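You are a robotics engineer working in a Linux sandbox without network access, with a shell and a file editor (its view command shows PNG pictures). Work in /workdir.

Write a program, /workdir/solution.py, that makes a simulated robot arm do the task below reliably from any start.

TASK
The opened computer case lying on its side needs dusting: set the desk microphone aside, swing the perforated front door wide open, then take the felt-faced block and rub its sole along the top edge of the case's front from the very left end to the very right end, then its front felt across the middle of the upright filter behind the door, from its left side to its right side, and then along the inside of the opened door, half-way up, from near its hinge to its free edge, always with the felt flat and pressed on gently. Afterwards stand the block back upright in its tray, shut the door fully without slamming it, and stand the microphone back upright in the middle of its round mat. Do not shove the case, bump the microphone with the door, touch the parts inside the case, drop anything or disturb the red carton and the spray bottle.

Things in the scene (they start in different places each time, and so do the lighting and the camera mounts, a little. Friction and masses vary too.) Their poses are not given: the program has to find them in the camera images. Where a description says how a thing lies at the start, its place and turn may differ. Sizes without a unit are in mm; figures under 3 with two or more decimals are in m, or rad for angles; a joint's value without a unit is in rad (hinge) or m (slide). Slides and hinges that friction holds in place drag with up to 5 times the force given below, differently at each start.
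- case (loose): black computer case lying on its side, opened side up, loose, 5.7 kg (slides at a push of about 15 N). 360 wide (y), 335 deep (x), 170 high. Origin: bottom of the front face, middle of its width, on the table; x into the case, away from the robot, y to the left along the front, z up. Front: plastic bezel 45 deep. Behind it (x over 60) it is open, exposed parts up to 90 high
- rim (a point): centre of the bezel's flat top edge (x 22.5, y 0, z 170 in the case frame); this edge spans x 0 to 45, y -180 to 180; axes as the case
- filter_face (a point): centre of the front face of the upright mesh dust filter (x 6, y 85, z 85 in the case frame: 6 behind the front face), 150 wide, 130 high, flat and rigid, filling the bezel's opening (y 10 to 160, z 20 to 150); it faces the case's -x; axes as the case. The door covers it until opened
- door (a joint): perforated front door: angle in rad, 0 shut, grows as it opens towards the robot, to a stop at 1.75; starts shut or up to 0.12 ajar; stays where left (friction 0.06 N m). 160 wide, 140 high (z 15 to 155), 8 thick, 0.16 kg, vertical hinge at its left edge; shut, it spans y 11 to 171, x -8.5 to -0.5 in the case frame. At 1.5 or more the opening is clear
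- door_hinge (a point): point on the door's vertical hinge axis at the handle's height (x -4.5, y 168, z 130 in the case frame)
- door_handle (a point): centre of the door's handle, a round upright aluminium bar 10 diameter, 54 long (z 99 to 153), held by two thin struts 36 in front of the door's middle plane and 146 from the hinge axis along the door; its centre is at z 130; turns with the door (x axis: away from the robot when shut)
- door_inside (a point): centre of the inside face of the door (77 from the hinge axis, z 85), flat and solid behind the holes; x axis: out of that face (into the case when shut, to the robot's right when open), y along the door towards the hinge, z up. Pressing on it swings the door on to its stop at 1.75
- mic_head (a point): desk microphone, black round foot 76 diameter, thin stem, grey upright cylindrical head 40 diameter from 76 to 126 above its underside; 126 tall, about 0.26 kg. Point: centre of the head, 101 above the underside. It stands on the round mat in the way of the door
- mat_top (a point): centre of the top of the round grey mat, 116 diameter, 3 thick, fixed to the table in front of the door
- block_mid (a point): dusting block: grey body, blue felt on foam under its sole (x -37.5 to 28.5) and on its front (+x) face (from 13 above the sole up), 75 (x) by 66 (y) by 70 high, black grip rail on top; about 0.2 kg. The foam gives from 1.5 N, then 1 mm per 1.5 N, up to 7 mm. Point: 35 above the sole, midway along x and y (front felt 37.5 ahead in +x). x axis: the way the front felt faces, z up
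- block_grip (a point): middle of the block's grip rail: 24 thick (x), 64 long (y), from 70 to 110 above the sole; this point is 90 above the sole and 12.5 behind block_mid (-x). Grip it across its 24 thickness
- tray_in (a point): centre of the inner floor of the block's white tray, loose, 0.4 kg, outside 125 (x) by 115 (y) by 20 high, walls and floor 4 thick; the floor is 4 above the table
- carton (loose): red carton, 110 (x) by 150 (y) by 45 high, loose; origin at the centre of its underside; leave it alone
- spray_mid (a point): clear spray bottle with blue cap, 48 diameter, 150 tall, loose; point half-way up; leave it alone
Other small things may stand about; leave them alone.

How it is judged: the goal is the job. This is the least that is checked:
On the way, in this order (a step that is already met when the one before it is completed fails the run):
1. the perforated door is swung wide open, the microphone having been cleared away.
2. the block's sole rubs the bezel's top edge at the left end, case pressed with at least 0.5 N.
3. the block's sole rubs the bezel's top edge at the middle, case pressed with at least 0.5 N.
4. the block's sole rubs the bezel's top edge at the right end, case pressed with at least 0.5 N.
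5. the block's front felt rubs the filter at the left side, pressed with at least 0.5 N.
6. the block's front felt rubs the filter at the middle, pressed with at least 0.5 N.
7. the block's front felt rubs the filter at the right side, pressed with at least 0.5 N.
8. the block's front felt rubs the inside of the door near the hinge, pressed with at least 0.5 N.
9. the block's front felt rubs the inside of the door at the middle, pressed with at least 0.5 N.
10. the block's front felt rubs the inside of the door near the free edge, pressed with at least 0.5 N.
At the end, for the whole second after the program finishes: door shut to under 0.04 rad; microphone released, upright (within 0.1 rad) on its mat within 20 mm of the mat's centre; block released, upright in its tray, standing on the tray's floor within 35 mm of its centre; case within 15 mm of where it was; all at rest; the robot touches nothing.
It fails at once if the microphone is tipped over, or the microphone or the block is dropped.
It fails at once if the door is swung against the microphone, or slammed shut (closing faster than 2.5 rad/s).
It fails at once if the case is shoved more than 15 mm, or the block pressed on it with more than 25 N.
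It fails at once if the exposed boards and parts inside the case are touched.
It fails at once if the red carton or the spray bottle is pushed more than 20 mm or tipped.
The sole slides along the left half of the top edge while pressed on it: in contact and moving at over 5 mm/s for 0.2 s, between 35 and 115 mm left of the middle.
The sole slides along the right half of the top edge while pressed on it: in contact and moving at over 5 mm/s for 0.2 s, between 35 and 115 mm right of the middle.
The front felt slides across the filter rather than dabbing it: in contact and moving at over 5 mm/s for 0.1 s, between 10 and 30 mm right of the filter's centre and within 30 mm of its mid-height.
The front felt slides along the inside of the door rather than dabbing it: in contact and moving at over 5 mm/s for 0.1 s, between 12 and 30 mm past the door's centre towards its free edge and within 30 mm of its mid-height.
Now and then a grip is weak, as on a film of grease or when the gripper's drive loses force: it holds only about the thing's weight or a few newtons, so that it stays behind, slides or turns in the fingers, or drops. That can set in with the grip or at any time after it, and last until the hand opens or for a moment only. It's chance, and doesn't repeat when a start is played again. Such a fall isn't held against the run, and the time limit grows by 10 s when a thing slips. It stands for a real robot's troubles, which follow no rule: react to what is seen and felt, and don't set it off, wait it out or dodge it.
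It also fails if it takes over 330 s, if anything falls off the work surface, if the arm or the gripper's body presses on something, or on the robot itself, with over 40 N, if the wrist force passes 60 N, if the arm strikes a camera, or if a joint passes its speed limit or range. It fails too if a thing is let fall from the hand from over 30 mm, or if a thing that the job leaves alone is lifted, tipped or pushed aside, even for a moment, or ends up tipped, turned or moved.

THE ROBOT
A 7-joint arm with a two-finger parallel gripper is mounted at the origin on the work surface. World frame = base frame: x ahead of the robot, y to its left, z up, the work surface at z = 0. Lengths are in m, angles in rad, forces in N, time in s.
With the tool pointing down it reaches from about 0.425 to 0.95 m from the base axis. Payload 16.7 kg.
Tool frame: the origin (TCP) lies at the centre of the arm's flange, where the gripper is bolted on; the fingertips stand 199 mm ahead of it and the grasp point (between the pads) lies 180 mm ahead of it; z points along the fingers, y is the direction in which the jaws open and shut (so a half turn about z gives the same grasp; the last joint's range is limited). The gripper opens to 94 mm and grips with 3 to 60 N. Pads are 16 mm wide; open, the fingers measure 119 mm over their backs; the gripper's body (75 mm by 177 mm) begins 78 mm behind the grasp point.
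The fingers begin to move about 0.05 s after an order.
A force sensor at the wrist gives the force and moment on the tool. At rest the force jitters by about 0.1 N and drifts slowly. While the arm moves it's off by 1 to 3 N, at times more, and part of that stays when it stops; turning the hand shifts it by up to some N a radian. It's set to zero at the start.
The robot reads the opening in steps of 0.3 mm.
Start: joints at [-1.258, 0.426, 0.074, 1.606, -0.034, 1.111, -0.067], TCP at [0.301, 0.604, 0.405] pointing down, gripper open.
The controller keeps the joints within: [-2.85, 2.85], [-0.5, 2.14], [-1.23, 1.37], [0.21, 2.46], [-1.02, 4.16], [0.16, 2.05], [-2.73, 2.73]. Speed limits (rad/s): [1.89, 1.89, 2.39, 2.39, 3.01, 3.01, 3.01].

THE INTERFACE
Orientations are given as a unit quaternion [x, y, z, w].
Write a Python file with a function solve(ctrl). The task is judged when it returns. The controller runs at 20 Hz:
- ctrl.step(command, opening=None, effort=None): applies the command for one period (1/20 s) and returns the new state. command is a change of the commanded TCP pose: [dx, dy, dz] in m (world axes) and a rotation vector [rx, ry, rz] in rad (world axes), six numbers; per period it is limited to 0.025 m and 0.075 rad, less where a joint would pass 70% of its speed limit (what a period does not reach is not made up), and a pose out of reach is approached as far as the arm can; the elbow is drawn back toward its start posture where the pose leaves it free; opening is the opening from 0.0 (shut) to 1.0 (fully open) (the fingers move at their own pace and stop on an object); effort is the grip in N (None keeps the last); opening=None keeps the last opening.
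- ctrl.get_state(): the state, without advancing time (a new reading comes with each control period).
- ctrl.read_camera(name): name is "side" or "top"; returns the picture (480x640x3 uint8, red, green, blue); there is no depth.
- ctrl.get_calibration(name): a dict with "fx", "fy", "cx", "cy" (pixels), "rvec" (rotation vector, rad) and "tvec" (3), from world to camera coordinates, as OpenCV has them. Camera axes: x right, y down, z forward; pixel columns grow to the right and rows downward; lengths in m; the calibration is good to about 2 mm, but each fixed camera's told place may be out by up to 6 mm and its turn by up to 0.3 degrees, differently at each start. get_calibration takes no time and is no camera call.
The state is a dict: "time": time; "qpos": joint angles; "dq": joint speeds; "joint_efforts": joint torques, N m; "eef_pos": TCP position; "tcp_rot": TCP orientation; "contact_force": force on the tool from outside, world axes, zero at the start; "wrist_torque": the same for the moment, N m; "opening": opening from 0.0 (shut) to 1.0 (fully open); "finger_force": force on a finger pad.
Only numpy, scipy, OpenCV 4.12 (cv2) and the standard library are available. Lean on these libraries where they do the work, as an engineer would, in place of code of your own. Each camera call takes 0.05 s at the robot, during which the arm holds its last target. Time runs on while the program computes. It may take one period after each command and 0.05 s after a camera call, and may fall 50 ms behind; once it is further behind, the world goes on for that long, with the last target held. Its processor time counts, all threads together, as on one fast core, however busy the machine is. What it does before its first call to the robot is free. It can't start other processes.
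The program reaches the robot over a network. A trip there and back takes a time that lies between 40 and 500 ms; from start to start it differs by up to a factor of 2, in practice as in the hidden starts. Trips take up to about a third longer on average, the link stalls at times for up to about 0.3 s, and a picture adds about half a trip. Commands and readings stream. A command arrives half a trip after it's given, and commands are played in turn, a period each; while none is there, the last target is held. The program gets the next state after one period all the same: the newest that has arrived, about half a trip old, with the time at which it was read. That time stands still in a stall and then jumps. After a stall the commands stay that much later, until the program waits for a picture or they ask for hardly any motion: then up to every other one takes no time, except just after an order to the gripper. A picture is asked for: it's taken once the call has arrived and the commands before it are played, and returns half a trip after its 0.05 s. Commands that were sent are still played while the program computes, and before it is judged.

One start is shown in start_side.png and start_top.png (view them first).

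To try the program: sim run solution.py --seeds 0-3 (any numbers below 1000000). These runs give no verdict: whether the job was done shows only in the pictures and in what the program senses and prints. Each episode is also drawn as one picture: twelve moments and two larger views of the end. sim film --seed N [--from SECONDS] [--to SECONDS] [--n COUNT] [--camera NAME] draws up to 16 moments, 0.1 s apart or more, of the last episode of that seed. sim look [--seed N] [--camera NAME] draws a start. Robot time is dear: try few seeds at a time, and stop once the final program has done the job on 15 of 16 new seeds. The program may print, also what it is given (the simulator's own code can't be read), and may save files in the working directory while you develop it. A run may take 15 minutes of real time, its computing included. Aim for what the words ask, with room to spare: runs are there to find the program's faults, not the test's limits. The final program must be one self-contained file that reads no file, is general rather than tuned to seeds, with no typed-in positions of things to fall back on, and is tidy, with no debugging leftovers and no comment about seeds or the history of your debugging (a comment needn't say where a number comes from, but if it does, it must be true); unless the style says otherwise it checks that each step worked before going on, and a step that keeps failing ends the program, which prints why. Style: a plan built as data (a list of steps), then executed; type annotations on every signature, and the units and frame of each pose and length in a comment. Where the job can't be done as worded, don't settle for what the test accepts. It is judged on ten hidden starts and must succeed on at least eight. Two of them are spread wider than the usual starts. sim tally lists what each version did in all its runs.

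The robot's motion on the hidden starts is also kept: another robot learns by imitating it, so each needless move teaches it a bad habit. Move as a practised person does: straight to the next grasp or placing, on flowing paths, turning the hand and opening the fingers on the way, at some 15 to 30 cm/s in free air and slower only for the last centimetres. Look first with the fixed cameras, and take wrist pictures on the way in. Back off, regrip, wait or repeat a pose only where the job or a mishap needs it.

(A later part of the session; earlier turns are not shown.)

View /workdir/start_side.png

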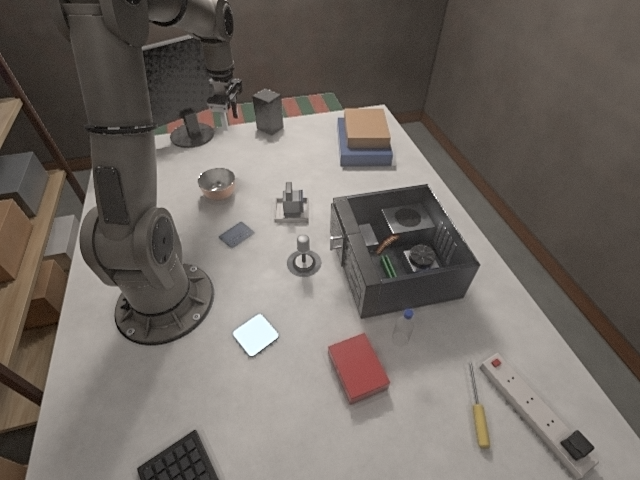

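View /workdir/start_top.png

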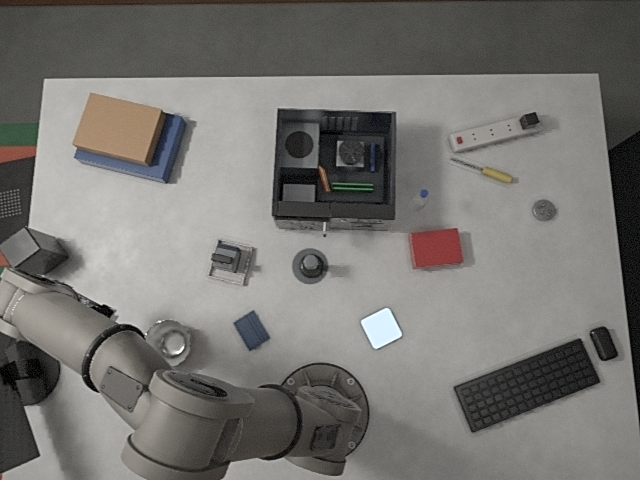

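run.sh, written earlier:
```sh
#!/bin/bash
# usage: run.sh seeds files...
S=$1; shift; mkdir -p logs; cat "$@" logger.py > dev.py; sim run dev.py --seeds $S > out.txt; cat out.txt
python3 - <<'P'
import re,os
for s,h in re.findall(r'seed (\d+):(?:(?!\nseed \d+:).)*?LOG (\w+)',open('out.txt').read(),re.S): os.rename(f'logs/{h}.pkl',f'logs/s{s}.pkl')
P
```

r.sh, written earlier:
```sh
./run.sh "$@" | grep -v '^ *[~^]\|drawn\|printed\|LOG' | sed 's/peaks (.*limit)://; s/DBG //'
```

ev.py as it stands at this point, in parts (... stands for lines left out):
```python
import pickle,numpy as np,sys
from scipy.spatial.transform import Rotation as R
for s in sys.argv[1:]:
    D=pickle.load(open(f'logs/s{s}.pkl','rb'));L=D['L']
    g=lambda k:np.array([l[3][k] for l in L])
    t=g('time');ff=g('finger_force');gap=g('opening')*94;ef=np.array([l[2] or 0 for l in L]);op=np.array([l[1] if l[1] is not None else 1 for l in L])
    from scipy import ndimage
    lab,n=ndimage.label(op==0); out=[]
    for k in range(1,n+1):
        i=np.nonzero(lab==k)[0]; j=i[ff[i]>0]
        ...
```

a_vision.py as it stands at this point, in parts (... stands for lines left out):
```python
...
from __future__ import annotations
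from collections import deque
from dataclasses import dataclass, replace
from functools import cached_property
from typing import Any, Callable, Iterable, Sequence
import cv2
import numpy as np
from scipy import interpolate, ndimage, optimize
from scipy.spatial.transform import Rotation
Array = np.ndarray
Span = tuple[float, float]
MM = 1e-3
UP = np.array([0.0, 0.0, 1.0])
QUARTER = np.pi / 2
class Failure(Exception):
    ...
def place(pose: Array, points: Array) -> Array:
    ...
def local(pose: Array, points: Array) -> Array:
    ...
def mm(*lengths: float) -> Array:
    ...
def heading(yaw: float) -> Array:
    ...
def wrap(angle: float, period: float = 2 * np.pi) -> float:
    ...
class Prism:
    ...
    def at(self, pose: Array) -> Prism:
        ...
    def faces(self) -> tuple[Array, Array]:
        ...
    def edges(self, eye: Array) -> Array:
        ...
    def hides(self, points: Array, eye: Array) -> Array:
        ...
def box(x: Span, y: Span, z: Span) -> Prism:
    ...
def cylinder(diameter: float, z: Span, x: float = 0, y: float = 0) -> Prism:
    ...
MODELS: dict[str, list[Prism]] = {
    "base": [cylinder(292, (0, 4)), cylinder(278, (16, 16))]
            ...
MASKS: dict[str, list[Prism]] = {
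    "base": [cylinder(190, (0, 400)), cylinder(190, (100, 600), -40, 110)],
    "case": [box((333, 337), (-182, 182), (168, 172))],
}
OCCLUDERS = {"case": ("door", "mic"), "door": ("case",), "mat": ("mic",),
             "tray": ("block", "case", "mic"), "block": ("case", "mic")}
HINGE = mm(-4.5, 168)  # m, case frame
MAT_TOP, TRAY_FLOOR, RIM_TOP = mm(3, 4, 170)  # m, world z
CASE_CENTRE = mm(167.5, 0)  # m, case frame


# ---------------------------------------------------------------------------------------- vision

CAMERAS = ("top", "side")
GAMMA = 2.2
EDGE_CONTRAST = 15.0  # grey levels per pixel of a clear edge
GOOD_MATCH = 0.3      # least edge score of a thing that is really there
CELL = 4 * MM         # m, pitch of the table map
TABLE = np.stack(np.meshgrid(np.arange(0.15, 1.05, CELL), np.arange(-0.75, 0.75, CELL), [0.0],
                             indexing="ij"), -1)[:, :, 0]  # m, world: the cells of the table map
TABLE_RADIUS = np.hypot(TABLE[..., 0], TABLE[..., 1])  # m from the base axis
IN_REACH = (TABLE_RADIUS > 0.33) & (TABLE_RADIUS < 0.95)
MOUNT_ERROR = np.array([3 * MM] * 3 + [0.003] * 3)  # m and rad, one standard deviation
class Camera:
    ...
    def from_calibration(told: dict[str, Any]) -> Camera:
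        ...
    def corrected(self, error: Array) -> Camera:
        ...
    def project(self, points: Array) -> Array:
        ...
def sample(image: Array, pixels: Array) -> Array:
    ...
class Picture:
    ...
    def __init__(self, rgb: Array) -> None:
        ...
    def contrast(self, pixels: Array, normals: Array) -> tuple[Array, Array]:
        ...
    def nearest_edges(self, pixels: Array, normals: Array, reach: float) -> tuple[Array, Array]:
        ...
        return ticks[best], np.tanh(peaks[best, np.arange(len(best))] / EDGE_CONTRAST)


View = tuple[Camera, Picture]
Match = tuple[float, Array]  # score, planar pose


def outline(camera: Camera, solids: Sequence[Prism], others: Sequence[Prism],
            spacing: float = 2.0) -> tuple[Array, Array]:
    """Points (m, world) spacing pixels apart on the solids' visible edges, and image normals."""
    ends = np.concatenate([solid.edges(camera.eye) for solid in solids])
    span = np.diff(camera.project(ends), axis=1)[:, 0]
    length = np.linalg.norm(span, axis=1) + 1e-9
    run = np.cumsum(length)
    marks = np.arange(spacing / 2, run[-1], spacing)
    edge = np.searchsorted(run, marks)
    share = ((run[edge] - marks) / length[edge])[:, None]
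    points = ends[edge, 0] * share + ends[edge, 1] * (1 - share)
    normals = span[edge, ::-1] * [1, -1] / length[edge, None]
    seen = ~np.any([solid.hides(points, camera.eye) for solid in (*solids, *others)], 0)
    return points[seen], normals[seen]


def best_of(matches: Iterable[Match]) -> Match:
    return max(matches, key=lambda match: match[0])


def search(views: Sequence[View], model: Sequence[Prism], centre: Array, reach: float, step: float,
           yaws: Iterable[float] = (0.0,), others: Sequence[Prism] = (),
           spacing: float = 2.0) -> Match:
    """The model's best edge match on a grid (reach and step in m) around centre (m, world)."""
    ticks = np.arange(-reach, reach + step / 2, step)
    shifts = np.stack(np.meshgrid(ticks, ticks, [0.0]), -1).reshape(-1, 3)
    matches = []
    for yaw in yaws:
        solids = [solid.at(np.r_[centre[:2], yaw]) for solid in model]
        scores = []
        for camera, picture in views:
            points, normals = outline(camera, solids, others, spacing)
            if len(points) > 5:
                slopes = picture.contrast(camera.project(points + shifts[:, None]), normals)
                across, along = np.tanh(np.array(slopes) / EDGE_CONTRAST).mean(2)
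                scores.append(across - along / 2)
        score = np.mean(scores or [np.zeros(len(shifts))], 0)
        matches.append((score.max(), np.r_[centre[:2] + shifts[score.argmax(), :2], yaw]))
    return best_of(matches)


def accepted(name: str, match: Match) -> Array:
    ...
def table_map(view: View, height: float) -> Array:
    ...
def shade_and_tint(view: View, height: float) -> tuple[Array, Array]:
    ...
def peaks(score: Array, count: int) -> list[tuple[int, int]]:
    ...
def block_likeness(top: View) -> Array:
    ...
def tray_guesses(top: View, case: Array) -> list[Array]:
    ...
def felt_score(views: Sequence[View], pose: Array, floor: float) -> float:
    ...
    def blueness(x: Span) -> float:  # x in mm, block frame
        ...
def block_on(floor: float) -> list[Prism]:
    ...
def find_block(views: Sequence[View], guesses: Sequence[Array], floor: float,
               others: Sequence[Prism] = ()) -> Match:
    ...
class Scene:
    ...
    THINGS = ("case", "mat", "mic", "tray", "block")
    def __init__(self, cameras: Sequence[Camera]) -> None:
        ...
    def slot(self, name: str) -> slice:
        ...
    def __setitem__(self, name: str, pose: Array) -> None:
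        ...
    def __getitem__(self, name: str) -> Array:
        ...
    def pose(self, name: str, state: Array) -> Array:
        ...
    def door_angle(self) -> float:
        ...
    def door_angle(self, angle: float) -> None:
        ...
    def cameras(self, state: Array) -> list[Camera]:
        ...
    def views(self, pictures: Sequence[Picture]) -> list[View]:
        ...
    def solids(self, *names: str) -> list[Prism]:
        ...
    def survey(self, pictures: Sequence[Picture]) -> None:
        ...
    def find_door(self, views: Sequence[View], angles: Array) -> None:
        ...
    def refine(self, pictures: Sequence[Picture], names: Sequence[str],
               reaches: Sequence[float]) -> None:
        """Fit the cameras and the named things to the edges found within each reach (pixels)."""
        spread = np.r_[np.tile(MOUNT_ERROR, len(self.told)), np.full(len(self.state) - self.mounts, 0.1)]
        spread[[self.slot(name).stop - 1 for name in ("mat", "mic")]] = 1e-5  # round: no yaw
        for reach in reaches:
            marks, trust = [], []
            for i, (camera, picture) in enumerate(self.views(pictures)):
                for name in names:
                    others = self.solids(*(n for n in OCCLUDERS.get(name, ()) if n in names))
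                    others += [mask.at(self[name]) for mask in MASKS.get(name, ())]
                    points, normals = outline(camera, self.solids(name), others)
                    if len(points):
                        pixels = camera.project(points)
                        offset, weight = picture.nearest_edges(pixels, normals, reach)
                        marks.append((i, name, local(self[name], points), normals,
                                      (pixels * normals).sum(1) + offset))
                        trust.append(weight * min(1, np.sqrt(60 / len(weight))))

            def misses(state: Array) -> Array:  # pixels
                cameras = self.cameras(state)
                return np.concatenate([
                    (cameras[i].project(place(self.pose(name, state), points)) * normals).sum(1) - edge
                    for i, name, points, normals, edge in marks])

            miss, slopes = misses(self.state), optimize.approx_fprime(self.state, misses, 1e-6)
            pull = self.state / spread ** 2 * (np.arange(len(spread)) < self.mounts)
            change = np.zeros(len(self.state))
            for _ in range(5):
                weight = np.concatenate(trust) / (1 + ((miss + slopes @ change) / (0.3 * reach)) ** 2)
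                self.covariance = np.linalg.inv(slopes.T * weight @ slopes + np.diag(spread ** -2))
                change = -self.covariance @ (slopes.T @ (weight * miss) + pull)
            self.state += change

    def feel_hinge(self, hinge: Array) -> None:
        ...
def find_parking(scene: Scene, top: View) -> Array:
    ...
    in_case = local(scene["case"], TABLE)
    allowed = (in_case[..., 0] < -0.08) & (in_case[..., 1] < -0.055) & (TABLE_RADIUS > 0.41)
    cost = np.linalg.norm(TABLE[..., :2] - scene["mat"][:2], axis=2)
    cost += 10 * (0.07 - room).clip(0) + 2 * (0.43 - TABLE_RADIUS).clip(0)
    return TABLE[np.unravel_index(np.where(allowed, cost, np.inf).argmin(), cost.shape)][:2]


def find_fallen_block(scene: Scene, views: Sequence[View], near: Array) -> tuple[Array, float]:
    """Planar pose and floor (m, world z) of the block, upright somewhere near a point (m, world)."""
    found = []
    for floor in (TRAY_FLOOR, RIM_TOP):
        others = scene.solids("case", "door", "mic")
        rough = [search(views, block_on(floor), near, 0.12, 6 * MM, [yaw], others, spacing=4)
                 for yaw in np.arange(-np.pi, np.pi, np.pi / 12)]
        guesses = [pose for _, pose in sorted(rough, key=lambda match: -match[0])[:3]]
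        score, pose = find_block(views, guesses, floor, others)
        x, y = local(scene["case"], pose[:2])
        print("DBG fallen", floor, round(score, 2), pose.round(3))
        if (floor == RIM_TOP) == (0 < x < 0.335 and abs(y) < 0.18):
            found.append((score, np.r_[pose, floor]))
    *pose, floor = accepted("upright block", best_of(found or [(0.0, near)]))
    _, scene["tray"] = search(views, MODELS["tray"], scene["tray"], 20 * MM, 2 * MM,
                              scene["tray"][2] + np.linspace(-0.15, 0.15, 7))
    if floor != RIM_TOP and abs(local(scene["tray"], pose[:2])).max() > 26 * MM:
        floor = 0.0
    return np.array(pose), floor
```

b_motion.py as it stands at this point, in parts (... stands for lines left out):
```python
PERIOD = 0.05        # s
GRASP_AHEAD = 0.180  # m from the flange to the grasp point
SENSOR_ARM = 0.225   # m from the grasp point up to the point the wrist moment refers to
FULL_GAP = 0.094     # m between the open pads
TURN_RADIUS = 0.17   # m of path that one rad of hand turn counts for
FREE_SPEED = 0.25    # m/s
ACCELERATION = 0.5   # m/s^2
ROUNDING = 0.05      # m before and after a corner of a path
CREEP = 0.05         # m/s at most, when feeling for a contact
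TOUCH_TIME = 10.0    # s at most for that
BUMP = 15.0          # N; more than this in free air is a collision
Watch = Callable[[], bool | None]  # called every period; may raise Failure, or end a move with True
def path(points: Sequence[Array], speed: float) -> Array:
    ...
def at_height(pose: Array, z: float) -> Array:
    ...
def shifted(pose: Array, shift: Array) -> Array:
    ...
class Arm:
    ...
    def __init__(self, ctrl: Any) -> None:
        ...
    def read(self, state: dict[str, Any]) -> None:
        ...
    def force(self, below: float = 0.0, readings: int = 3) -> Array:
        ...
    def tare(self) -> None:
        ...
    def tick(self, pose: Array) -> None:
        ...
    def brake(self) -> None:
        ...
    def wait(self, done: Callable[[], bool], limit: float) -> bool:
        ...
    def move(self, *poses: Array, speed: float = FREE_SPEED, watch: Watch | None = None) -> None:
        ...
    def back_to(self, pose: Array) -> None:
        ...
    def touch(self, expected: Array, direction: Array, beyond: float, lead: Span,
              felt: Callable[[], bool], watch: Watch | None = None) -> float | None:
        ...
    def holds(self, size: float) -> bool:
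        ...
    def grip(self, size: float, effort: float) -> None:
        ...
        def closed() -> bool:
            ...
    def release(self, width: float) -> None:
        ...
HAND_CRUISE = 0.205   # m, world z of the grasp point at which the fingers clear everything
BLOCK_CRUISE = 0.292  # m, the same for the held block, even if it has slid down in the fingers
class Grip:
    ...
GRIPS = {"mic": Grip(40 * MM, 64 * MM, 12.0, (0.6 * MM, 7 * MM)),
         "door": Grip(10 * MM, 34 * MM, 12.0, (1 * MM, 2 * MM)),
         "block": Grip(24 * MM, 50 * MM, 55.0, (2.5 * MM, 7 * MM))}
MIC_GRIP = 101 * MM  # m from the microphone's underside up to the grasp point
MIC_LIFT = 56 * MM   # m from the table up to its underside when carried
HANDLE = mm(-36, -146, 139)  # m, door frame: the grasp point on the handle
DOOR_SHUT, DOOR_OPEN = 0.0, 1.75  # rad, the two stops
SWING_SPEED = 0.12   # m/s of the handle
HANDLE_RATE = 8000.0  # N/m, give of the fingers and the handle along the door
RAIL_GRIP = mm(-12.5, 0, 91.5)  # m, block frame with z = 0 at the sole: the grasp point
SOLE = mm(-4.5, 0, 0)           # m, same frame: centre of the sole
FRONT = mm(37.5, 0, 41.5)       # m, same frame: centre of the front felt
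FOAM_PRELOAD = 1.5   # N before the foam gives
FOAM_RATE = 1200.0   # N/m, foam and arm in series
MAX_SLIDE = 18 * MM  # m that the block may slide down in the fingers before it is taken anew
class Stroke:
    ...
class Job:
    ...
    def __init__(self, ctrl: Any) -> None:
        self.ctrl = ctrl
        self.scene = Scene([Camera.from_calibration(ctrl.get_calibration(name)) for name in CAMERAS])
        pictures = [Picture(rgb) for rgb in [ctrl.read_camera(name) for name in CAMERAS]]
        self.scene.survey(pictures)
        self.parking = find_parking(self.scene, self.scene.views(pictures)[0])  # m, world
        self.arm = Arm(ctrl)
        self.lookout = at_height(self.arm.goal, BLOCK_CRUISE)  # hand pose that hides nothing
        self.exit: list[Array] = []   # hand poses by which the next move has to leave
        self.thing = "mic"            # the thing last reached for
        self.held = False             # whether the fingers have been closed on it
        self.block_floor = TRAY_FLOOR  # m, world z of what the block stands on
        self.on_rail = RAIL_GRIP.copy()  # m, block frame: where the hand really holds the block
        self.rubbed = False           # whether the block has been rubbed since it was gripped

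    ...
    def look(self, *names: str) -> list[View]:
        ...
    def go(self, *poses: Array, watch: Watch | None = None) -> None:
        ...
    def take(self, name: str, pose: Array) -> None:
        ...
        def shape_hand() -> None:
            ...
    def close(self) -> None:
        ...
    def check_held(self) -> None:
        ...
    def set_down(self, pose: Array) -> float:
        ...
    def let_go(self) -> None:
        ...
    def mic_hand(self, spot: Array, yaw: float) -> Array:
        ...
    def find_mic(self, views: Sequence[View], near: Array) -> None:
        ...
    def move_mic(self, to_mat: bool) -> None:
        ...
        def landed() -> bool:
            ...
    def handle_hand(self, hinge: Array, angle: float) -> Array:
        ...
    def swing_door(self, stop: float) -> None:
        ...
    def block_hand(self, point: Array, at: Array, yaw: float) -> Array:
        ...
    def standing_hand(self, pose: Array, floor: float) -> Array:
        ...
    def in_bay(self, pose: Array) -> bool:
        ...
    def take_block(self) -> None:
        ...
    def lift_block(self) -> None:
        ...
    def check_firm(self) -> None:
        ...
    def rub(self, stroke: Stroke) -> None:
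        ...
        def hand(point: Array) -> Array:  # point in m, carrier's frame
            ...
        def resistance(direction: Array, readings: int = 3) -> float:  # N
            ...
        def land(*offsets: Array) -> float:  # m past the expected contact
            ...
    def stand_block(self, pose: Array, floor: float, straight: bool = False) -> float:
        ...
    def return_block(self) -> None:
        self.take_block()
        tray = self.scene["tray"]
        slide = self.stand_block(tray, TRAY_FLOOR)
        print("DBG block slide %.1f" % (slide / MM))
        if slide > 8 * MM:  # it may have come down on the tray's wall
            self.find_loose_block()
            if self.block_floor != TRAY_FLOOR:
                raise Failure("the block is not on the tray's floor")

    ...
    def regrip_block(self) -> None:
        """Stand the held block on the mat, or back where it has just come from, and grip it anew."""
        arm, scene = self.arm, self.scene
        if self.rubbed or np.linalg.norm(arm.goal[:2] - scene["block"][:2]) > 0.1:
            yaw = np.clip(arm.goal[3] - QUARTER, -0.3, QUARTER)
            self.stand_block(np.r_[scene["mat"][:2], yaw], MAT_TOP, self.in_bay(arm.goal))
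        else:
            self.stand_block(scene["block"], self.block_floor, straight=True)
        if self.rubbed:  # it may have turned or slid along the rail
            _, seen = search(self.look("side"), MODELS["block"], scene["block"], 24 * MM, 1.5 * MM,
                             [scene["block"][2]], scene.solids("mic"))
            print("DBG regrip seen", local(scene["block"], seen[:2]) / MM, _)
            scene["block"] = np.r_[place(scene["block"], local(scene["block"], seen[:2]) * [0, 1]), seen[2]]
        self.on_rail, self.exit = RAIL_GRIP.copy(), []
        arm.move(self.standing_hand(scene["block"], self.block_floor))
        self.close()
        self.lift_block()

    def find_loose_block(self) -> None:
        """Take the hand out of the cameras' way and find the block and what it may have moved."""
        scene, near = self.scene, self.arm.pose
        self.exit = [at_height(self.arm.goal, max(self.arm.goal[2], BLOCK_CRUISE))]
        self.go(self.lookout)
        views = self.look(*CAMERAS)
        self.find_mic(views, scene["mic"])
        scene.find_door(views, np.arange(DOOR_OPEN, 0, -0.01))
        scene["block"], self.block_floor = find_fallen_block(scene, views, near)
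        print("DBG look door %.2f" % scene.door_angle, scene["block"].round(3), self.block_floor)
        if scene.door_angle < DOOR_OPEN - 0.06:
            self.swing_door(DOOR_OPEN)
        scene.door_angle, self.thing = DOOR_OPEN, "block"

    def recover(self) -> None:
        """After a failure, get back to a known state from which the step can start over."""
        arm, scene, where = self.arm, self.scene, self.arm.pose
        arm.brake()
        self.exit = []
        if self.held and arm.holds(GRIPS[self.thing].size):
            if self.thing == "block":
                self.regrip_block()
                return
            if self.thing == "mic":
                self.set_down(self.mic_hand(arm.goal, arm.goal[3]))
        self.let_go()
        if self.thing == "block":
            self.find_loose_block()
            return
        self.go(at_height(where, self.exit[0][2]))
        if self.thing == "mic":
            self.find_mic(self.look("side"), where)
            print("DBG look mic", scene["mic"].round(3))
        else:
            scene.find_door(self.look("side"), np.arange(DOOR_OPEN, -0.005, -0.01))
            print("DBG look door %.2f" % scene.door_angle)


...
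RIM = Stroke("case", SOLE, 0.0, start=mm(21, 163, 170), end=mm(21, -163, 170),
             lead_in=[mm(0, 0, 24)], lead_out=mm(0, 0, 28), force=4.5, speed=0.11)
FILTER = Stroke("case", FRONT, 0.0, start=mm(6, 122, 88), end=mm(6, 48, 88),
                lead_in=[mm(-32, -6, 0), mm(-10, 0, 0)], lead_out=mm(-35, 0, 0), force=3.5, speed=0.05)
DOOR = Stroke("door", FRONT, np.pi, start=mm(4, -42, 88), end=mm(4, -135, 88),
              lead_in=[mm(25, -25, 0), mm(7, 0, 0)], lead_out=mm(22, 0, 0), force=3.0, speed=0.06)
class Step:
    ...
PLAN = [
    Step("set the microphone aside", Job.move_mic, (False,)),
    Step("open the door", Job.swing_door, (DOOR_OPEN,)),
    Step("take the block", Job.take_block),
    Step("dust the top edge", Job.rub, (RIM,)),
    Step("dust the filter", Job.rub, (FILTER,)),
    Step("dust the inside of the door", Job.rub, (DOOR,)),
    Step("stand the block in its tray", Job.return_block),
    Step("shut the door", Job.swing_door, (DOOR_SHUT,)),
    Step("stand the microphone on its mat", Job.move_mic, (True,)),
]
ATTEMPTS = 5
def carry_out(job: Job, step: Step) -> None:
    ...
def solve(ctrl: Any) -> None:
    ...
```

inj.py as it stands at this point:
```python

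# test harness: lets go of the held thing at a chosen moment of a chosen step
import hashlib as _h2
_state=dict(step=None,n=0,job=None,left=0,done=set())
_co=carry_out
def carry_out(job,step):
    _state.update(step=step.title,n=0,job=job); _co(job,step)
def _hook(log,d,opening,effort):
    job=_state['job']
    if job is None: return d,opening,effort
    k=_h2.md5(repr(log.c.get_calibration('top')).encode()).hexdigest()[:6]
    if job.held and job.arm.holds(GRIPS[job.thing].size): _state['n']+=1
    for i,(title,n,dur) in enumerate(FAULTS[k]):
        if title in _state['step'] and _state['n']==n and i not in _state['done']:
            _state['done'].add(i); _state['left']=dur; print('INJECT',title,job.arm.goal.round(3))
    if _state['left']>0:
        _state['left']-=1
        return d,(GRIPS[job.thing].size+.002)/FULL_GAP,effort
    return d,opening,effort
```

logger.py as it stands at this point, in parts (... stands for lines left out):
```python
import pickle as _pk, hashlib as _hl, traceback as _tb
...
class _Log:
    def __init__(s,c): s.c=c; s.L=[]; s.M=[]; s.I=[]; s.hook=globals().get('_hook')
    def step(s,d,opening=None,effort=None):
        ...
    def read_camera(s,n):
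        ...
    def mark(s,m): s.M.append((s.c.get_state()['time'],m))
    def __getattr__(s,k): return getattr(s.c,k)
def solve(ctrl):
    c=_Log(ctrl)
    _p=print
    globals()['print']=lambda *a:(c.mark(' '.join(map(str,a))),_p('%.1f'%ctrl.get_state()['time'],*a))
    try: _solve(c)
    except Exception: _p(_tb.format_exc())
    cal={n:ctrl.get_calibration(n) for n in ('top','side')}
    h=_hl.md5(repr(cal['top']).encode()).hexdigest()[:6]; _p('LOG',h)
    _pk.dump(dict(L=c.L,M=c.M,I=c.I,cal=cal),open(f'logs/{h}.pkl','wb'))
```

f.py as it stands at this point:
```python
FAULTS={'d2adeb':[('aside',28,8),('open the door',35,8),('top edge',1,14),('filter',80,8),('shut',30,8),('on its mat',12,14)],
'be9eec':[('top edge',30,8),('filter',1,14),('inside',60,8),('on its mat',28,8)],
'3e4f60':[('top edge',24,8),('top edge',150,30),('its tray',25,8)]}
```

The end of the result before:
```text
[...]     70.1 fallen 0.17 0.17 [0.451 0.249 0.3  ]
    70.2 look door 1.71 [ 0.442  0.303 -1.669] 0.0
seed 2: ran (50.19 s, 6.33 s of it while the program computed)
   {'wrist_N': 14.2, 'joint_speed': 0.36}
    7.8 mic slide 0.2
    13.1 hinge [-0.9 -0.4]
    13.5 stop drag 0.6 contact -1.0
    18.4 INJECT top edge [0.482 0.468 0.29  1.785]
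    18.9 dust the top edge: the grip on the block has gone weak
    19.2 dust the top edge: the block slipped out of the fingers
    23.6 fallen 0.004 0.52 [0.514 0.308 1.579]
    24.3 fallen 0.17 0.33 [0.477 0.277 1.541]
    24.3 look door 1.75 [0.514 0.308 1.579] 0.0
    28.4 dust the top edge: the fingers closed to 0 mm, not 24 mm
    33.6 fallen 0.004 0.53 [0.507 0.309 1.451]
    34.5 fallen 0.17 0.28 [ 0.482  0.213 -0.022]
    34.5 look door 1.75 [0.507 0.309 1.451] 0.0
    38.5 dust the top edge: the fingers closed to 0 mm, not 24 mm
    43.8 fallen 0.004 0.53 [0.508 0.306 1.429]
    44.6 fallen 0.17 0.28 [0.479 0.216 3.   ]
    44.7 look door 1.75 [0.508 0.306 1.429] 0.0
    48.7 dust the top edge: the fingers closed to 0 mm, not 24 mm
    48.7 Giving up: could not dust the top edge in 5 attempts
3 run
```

```bash
cd /workdir; sim film --seed 0 --from 5.5 --to 6.3 --n 8; sim film --seed 1 --from 41 --to 56 --n 16; cat > lk.py <<'E'
import pickle,sys,cv2,numpy as np
T=[]
for s in sys.argv[1:]:
    D=pickle.load(open(f'logs/s{s}.pkl','rb'))
    for t,n,im,st in D['I'][2:]:
        c=im[130:370,130:450] if n=='top' else im[110:350,170:490]
        c=cv2.resize(c[...,::-1],None,fx=2,fy=2,interpolation=cv2.INTER_CUBIC); cv2.putText(c,f'{s} {t:.1f}',(5,20),0,.7,(0,0,255),2); T.append(c)
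T=T[:12]
while len(T)%3: T.append(T[0]*0)
cv2.imwrite('m.png',np.vstack([np.hstack(T[i:i+3]) for i in range(0,len(T),3)]))
E
python3 lk.py 2; ls pics | tail -20
```

View /workdir/m.png

View /workdir/pics/part_0_0.png

```text
picture: /workdir/pics/part_1_0.png
picture: /workdir/pics/part_2_1.png
film_36_0.png
film_36_1.png
film_44_2.png
film_44_3.png
film_44_4.png
film_44_5.png
film_44_6.png
film_44_7.png
film_44_8.png
film_44_9.png
film_48_10.png
film_48_11.png
film_48_12.png
film_48_13.png
film_51_0.png
film_51_1.png
film_51_2.png
part_0_0.png
part_1_0.png
part_2_1.png
```

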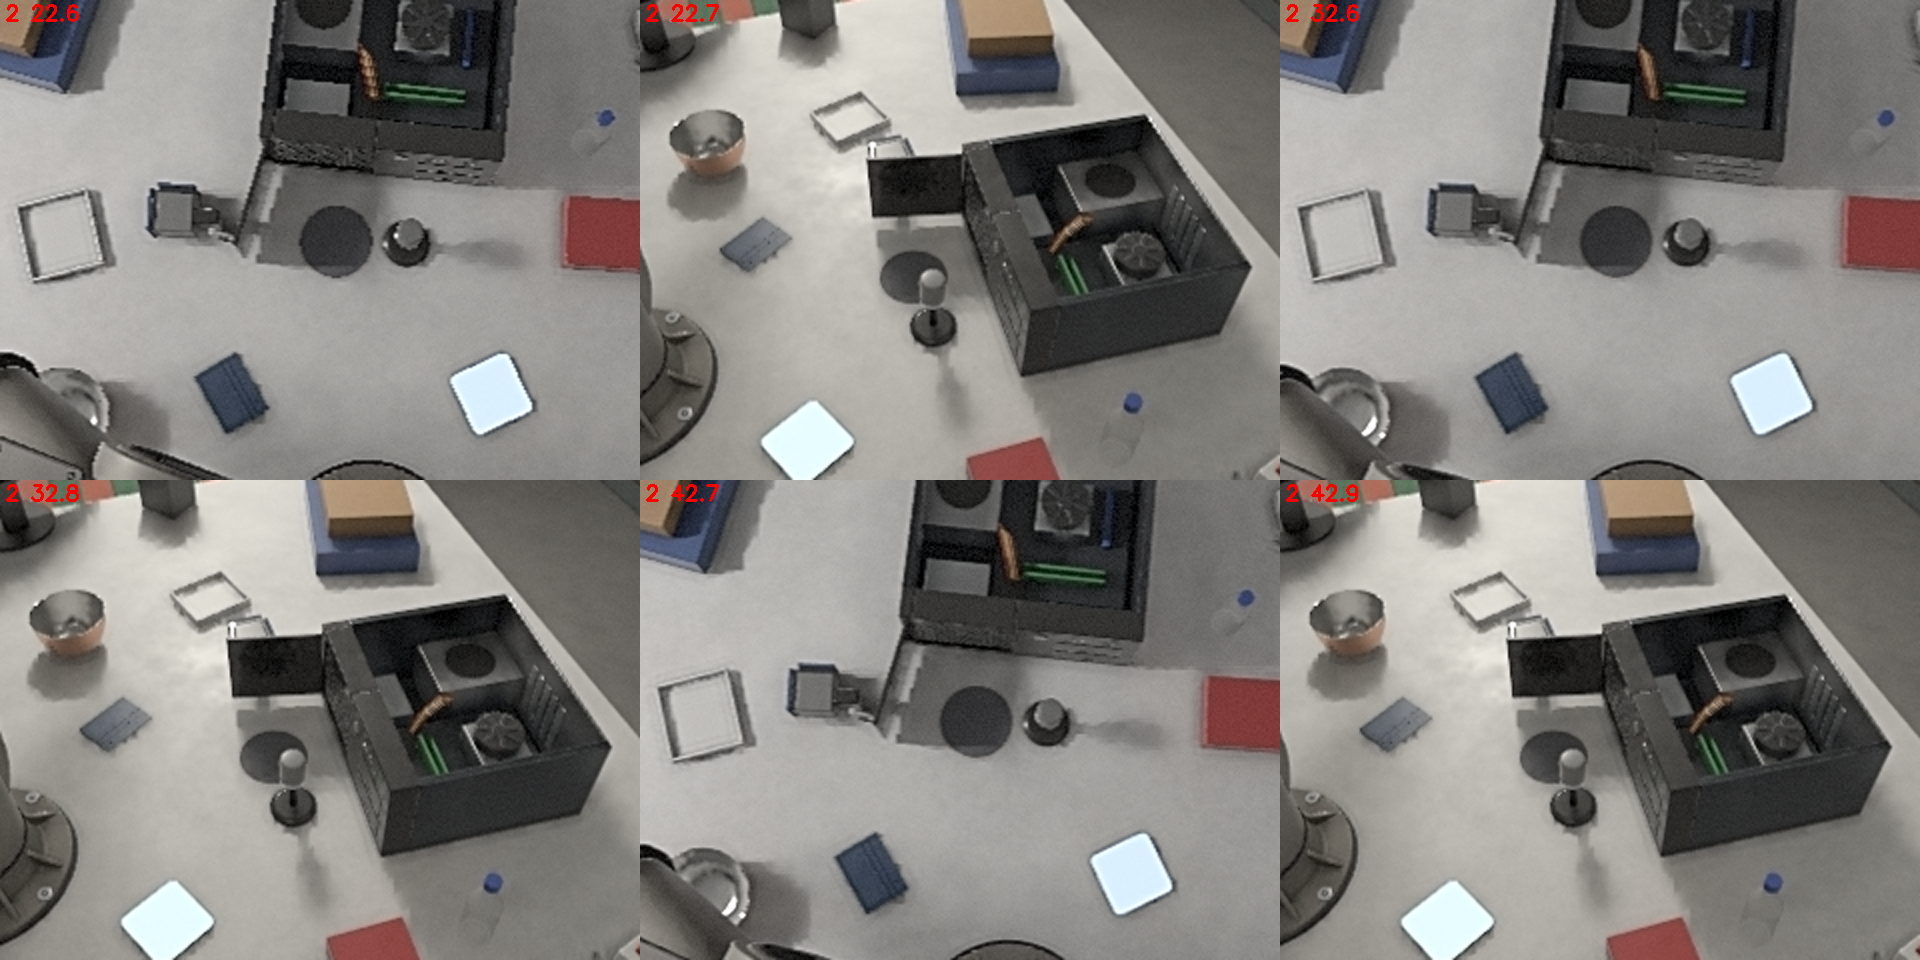

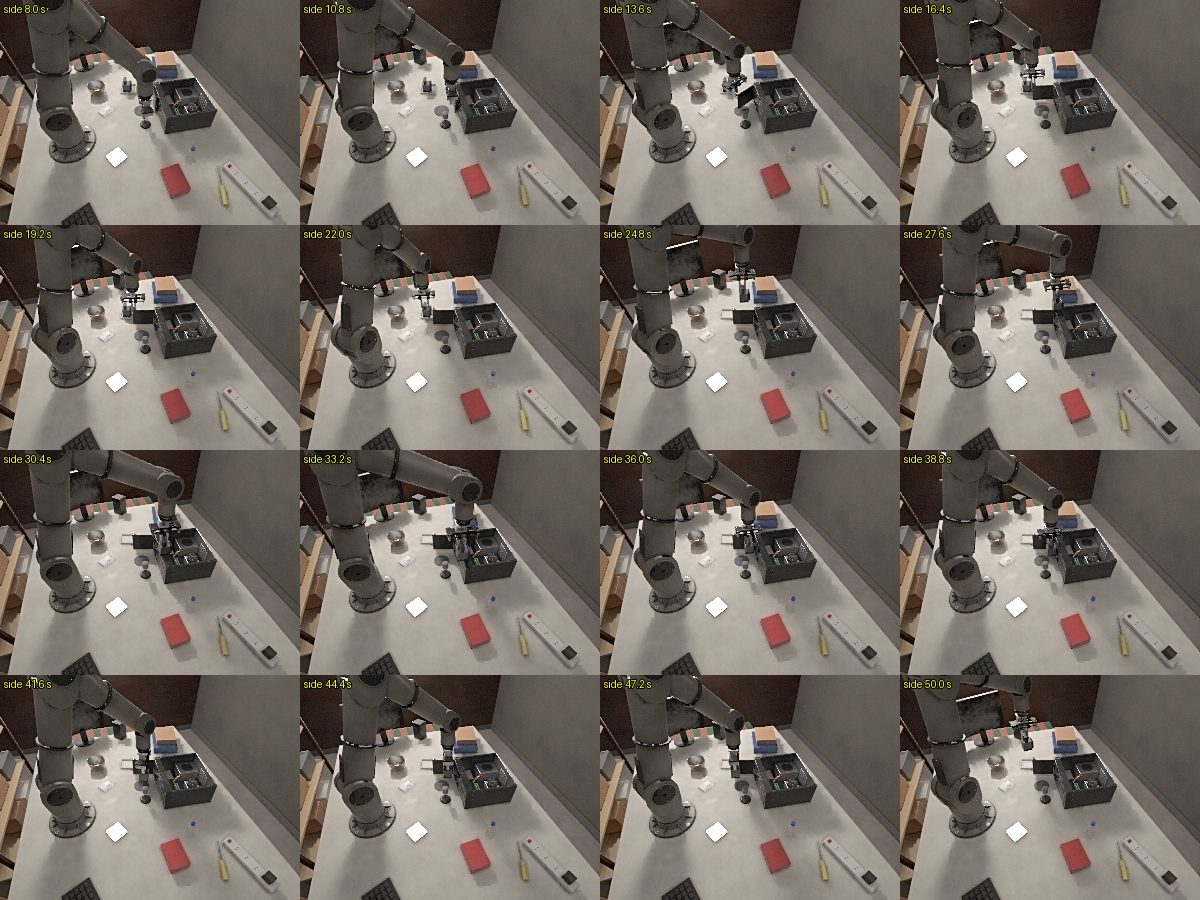

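View /workdir/pics/part_1_0.png

View /workdir/pics/part_2_1.png

View /workdir/pics/film_51_1.png

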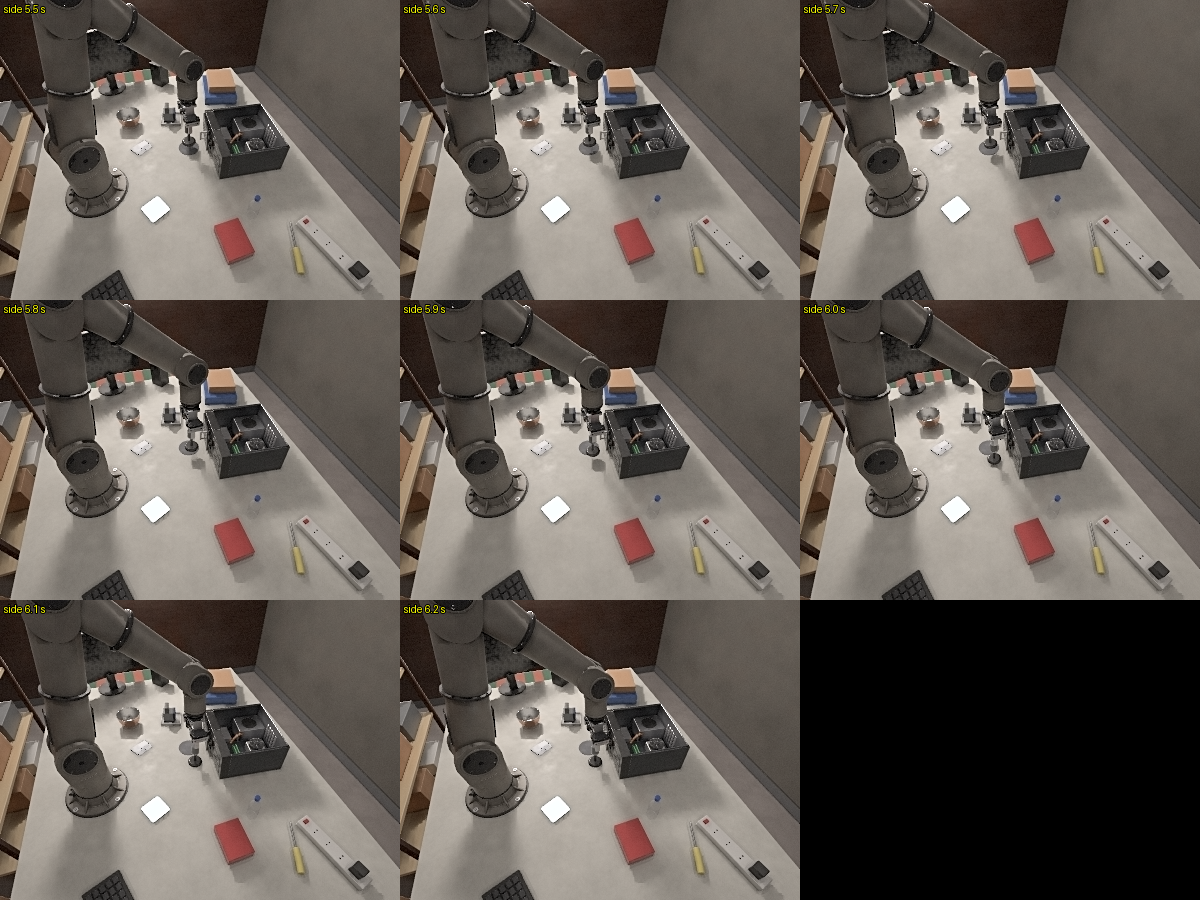

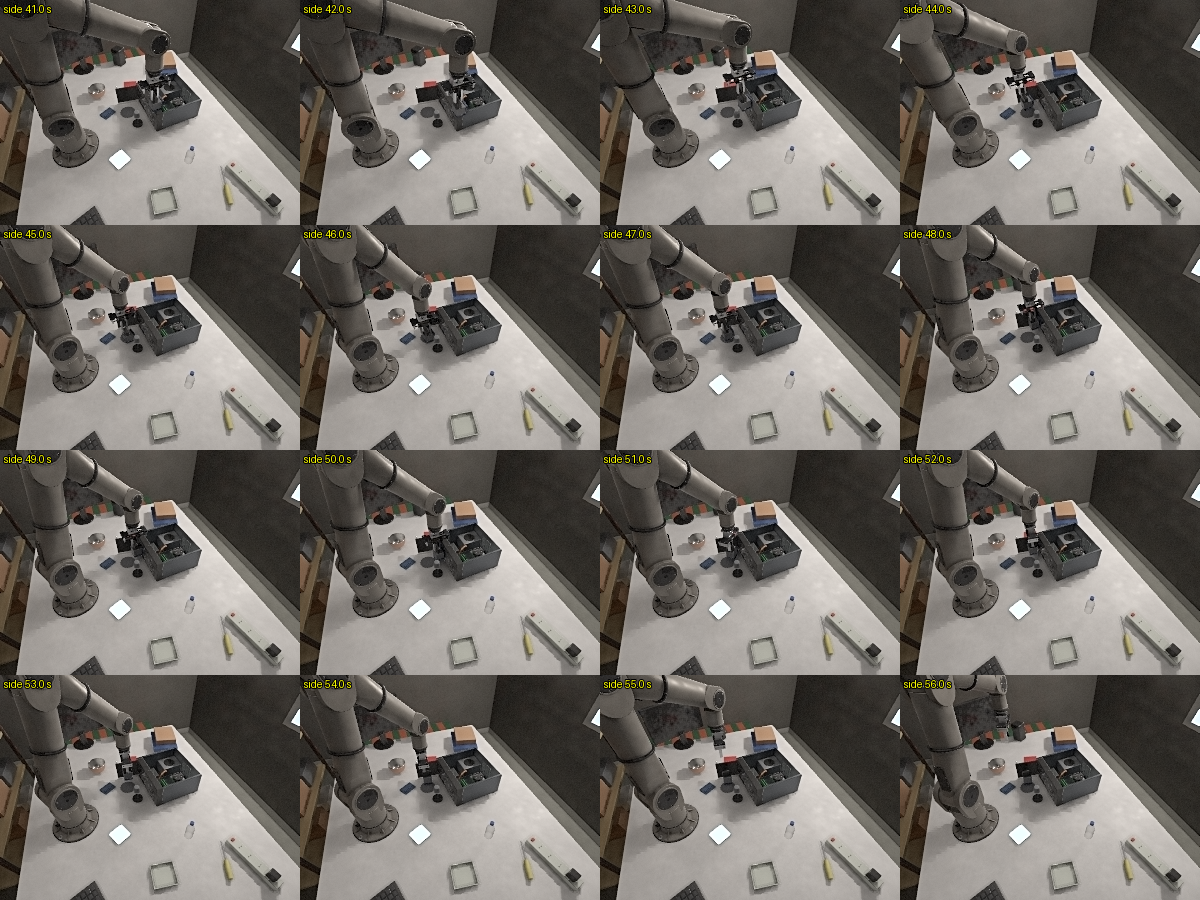

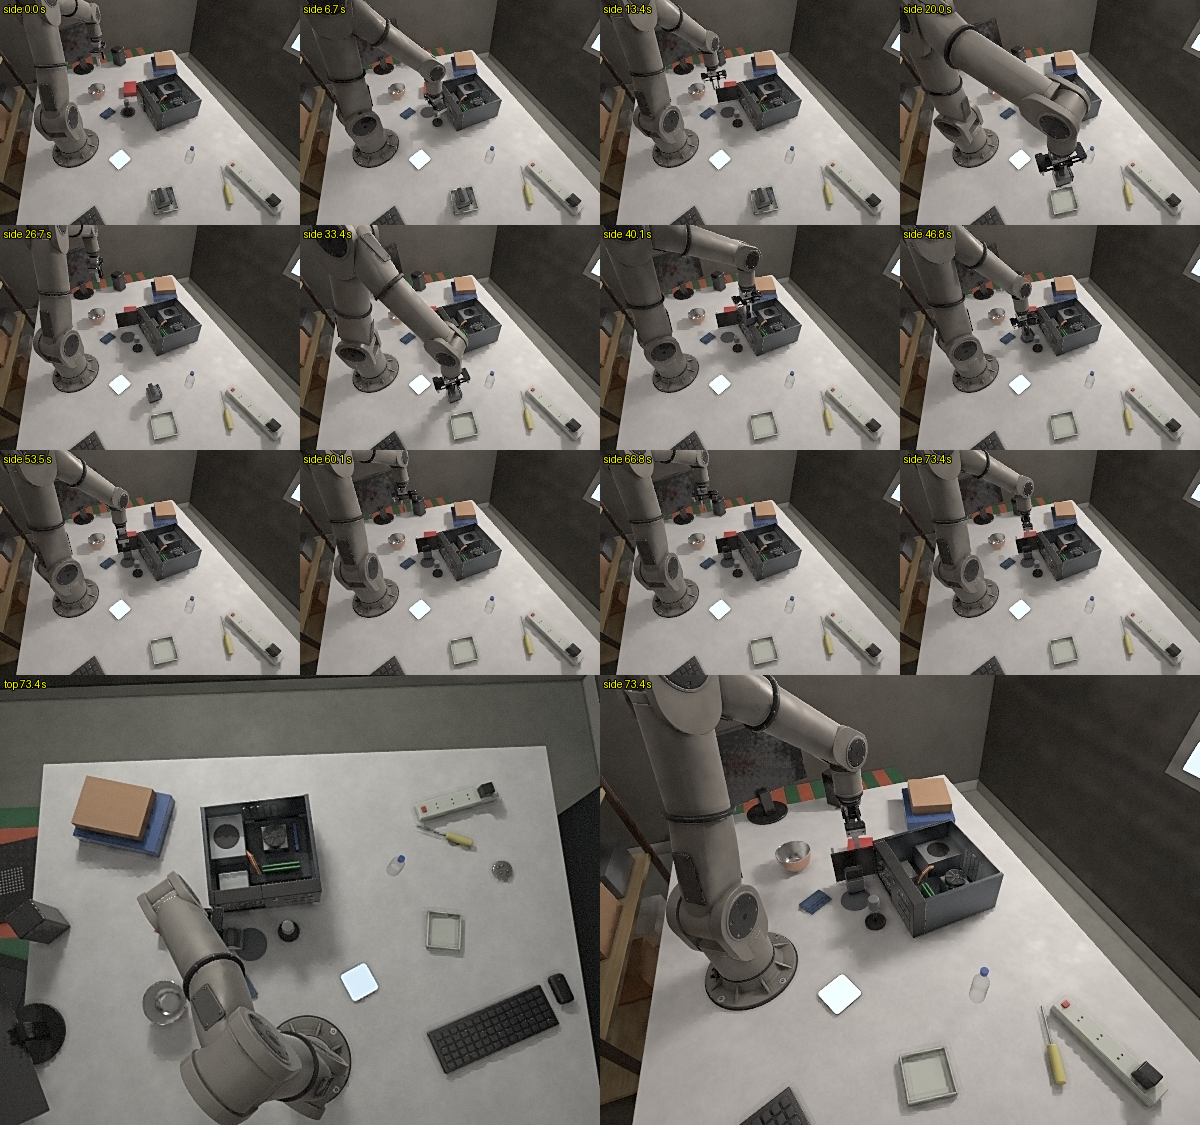

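```bash
cd /workdir; python3 - <<'E'
def rep(a,b,n=1):
    global s
    assert a in s,a
    s=s.replace(a,b)
def between(a,b,new):
    global s
    i=s.index(a); j=s.index(b,i) if b else len(s); s=s[:i]+new+s[j:]
s=open('a_vision.py').read()
between("def outline(","    ends = ",'''def outline(camera: Camera, solids: Sequence[Prism], others: Sequence[Prism],
            spacing: float = 2.0) -> tuple[Array, Array, float]:
    """Points (m, world) spacing pixels apart on the solids' visible edges, their image normals,
    and the share of the edges that the other solids leave visible."""
''')
between("    seen = ~np.any(","\n\ndef best_of",'''    own = ~np.any([solid.hides(points, camera.eye) for solid in solids], 0)
    seen = own & ~np.any([solid.hides(points, camera.eye) for solid in others], 0)
    return points[seen], normals[seen], seen.sum() / own.sum()
''')
between("        scores = []","        matches.append",'''        score = np.full(len(shifts), CHANCE_MATCH)
        for camera, picture in views:
            points, normals, share = outline(camera, solids, others, spacing)
            if share:
                slopes = picture.contrast(camera.project(points + shifts[:, None]), normals)
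                across, along = np.tanh(np.array(slopes) / EDGE_CONTRAST).mean(2)
                score += (across - along / 2 - CHANCE_MATCH) * share / len(views)
''')
rep("points, normals = outline(camera, self.solids(name), others)","points, normals, _ = outline(camera, self.solids(name), others)")
rep("GOOD_MATCH = ","CHANCE_MATCH = 0.2    # edge score that clutter reaches, and that hidden edges are given\nGOOD_MATCH = ")
between("def find_fallen_block",None,'''def find_fallen_block(scene: Scene, views: Sequence[View], lost: Array,
                      fall: float) -> tuple[Array, float]:
    """Planar pose and floor (m, world z) of the upright block, lost at a planar pose and height (m)."""
    others = scene.solids("case", "door", "mic")
    reach, turn = (0.04, 0.5) if fall < 0.09 else (0.14, np.pi)
    found = [(0.0, np.zeros(4))]
    for floor in [TRAY_FLOOR, RIM_TOP] if fall > RIM_TOP - 0.01 else [TRAY_FLOOR]:
        for yaw in lost[2] + np.arange(-turn, turn + 0.01, 0.25):
            _, rough = search(views[:1], block_on(floor), lost, reach, 5 * MM, [yaw], spacing=4)
            score, pose = search(views, block_on(floor), rough, 6 * MM, 2 * MM,
                                 yaw + np.array([-0.08, 0, 0.08]), others)
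            x, y = local(scene["case"], pose[:2])
            on_case = x > -0.02 and abs(y) < 0.19
            across, along = local(scene["door"], pose[:2])
            in_door = abs(across) < 0.03 and -0.18 < along < 0
            if on_case == (floor == RIM_TOP) and not in_door:
                found.append((score + felt_score(views, pose, floor), np.r_[pose, floor]))
    print("DBG fallen", [(round(q, 2), p.round(3).tolist()) for q, p in sorted(found, key=lambda m: -m[0])[:4]])
    *rough, floor = accepted("upright block", best_of(found))
    _, pose = search(views, block_on(floor), np.array(rough), 3 * MM, MM,
                     wrap(rough[2]) + np.linspace(-0.06, 0.06, 5), others)
    _, scene["tray"] = search(views, MODELS["tray"], scene["tray"], 20 * MM, 2 * MM,
                              scene["tray"][2] + np.linspace(-0.15, 0.15, 7), others)
    in_tray = abs(local(scene["tray"], pose[:2])).max() < 26 * MM
    return pose, floor if in_tray or floor == RIM_TOP else 0.0
''')
open('a_vision.py','w').write(s)
s=open('b_motion.py').read()
rep('scene["block"], 24 * MM, 1.5 * MM','scene["block"], 32 * MM, 2 * MM')
rep('''        scene, near = self.scene, self.arm.pose
        self.exit = [at_height(self.arm.goal, max(self.arm.goal[2], BLOCK_CRUISE))]
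''','''        scene = self.scene
        lost = np.r_[where[:2], where[3] - QUARTER]
        lost[:2] = place(lost, -RAIL_GRIP[:2])
''')
rep("def find_loose_block(self) ->","def find_loose_block(self, where: Array) ->")
rep('''"""Take the hand out of the cameras' way and find the block and what it may have moved."""''','''"""Clear the cameras' view and find the block, lost at a hand pose, and what it may have moved."""''')
rep("find_fallen_block(scene, views, near)","find_fallen_block(scene, views, lost, where[2] - RAIL_GRIP[2])")
rep("            self.find_loose_block()\n            if self","            self.find_loose_block(self.arm.pose)\n            if self")
rep("self.find_loose_block()","self.find_loose_block(where)")
rep("self.lookout = at_height(self.arm.goal, BLOCK_CRUISE)","self.lookout = self.arm.goal")
open('b_motion.py','w').write(s)
s=open('inj.py').read()
rep("return d,(GRIPS[job.thing].size+.002)/FULL_GAP,effort","return d,(GRIPS[job.thing].size+.001)/FULL_GAP,effort")
open('inj.py','w').write(s)
s=open('logger.py').read()
between("    try: _solve(c)",None,'''    cal={n:ctrl.get_calibration(n) for n in ('top','side')}
    h=_hl.md5(repr(cal['top']).encode()).hexdigest()[:6]; _p('LOG',h)
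    try: _solve(c)
    except Exception: _p(_tb.format_exc())
    finally: _pk.dump(dict(L=c.L,M=c.M,I=c.I,cal=cal),open(f'logs/{h}.pkl','wb'))
''')
open('logger.py','w').write(s)
s=open('run.sh').read()
rep(": os.rename(",": os.path.exists(f'logs/{h}.pkl') and os.rename(")
open('run.sh','w').write(s)
E
cat > f.py <<'E'
FAULTS={'d2adeb':[('aside',24,4),('open the door',35,5),('top edge',1,12),('filter',80,4),('shut',30,5),('on its mat',2,14)],
'be9eec':[('filter',1,14),('inside',60,4),('on its mat',20,4)],
'3e4f60':[('top edge',125,40),('filter',50,4),('its tray',3,5)]}
E
bash r.sh 0-2 a_vision.py b_motion.py f.py inj.py
```

```text
seed 0: ran (70.78 s, 2.53 s of it while the program computed)
   {'wrist_N': 22.4, 'joint_speed': 0.47}
    5.7 INJECT aside [0.501 0.124 0.154 3.146]
    6.1 set the microphone aside: the mic slipped out of the fingers
    7.9 look mic [0.502 0.107 0.   ]
    12.2 mic slide 0.3
    16.1 INJECT open the door [0.473 0.179 0.139 2.142]
    17.4 hinge [-2.2  0.9]
    18.8 stop drag 1.7 contact 3.1
    21.8 INJECT top edge [0.44  0.419 0.096 1.318]
    22.4 dust the top edge: the grip on the block has gone weak
    22.8 dust the top edge: the block slipped out of the fingers
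    27.9 fallen [(np.float64(0.67), [0.455, 0.417, -0.225, 0.004]), (np.float64(0.65), [0.455, 0.417, -0.315, 0.004]), (np.float64(0.44), [0.455, 0.417, 2.855, 0.004]), (np.float64(0.43), [0.447, 0.416, 0.025, 0.004])]
    28.0 look door 1.75 [ 0.454  0.416 -0.255] 0.004
    39.5 rub contact 0.9 rail 91.5 depth 1.9 -> 2.1 force 3.3..5.9 drag 1.4 max 1.5
    43.4 INJECT filter [0.573 0.178 0.138 1.47 ]
    44.9 rub contact -0.0 rail 91.5 depth 0.5 -> 1.1 force 2.5..5.0 drag 0.5 max 1.0
    49.8 rub contact 1.8 rail 91.5 depth 2.4 -> 2.0 force 2.7..3.9 drag 0.7 max 0.8
    55.6 block slide 0.1
    59.0 INJECT shut [0.466 0.225 0.139 1.84 ]
    60.7 hinge [-0.3  1.6]
    62.2 stop drag 1.6 contact 3.4
    64.5 INJECT on its mat [0.5   0.013 0.101 3.139]
    67.4 mic slide 3.8
    69.4 mic seen [2. 0.]
    69.4 Done.
seed 1: ran (72.25 s, 1.82 s of it while the program computed)
   {'wrist_N': 16.66, 'joint_speed': 0.42}
    7.6 mic slide 0.1
    12.8 hinge [ 0.1 -0.2]
    13.2 stop drag 2.2 contact 0.5
    27.8 rub contact 0.5 rail 91.5 depth 1.3 -> 0.8 force 3.4..5.7 drag 1.1 max 1.2
    27.8 INJECT filter [ 0.544 -0.049  0.262  1.66 ]
    28.3 dust the filter: the grip on the block has gone weak
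    31.8 regrip seen [  2.02034097 -22.26922141] 0.45650917984078326
    36.5 rub contact 0.8 rail 91.5 depth 1.5 -> 1.2 force 3.1..3.9 drag 0.7 max 0.8
    39.4 INJECT inside [0.415 0.233 0.138 3.052]
    40.5 rub contact 1.1 rail 91.5 depth 1.2 -> 1.8 force 1.8..3.8 drag 0.4 max 0.7
    47.2 block slide 2.7
    55.0 hinge [0.5 0.6]
    55.6 stop drag 1.3 contact 0.1
    58.8 INJECT on its mat [0.43  0.046 0.131 3.431]
    59.3 stand the microphone on its mat: the mic slipped out of the fingers
    61.5 look mic [0.429 0.05  0.   ]
    63.8 stand the microphone on its mat: the mic slipped out of the fingers
    65.5 look mic [0.428 0.055 0.   ]
    69.4 mic slide 0.2
    70.8 mic seen [ 1. -1.]
    70.8 Done.
seed 2: ran (44.37 s, 3.34 s of it while the program computed)
   {'wrist_N': 14.36, 'joint_speed': 0.36}
    7.5 mic slide 0.1
    12.7 hinge [-0.9 -0.3]
    13.1 stop drag 1.0 contact -1.0
    23.0 INJECT top edge [ 0.604 -0.031  0.26   1.487]
    23.5 dust the top edge: the grip on the block has gone weak
    25.4 dust the top edge: the block slipped out of the fingers
    31.0 fallen [(np.float64(0.27), [0.462, -0.054, -3.224, 0.004]), (np.float64(0.27), [0.462, -0.056, 3.106, 0.004]), (np.float64(0.26), [0.474, -0.061, -1.224, 0.004]), (np.float64(0.26), [0.467, -0.05, -1.054, 0.004])]
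    31.0 dust the top edge: the cameras do not show the upright block
    34.2 fallen [(np.float64(0.36), [0.449, 0.473, -1.284, 0.004]), (np.float64(0.31), [0.446, 0.483, 1.796, 0.004]), (np.float64(0.3), [0.445, 0.483, 1.886, 0.004]), (np.float64(0.25), [0.449, 0.474, 3.466, 0.004])]
    34.3 look door 1.75 [ 0.45   0.473 -1.284] 0.0
    38.3 dust the top edge: the fingers closed to 0 mm, not 24 mm
    43.0 fallen [(np.float64(0.3), [0.458, 0.438, -1.284, 0.004]), (np.float64(0.29), [0.448, 0.472, -1.114, 0.004]), (np.float64(0.24), [0.441, 0.488, -1.454, 0.004]), (np.float64(0.21), [0.456, 0.438, -1.704, 0.004])]
    43.0 dust the top edge: the cameras do not show the upright block
    43.0 Giving up: could not dust the top edge in 5 attempts
3 run
```

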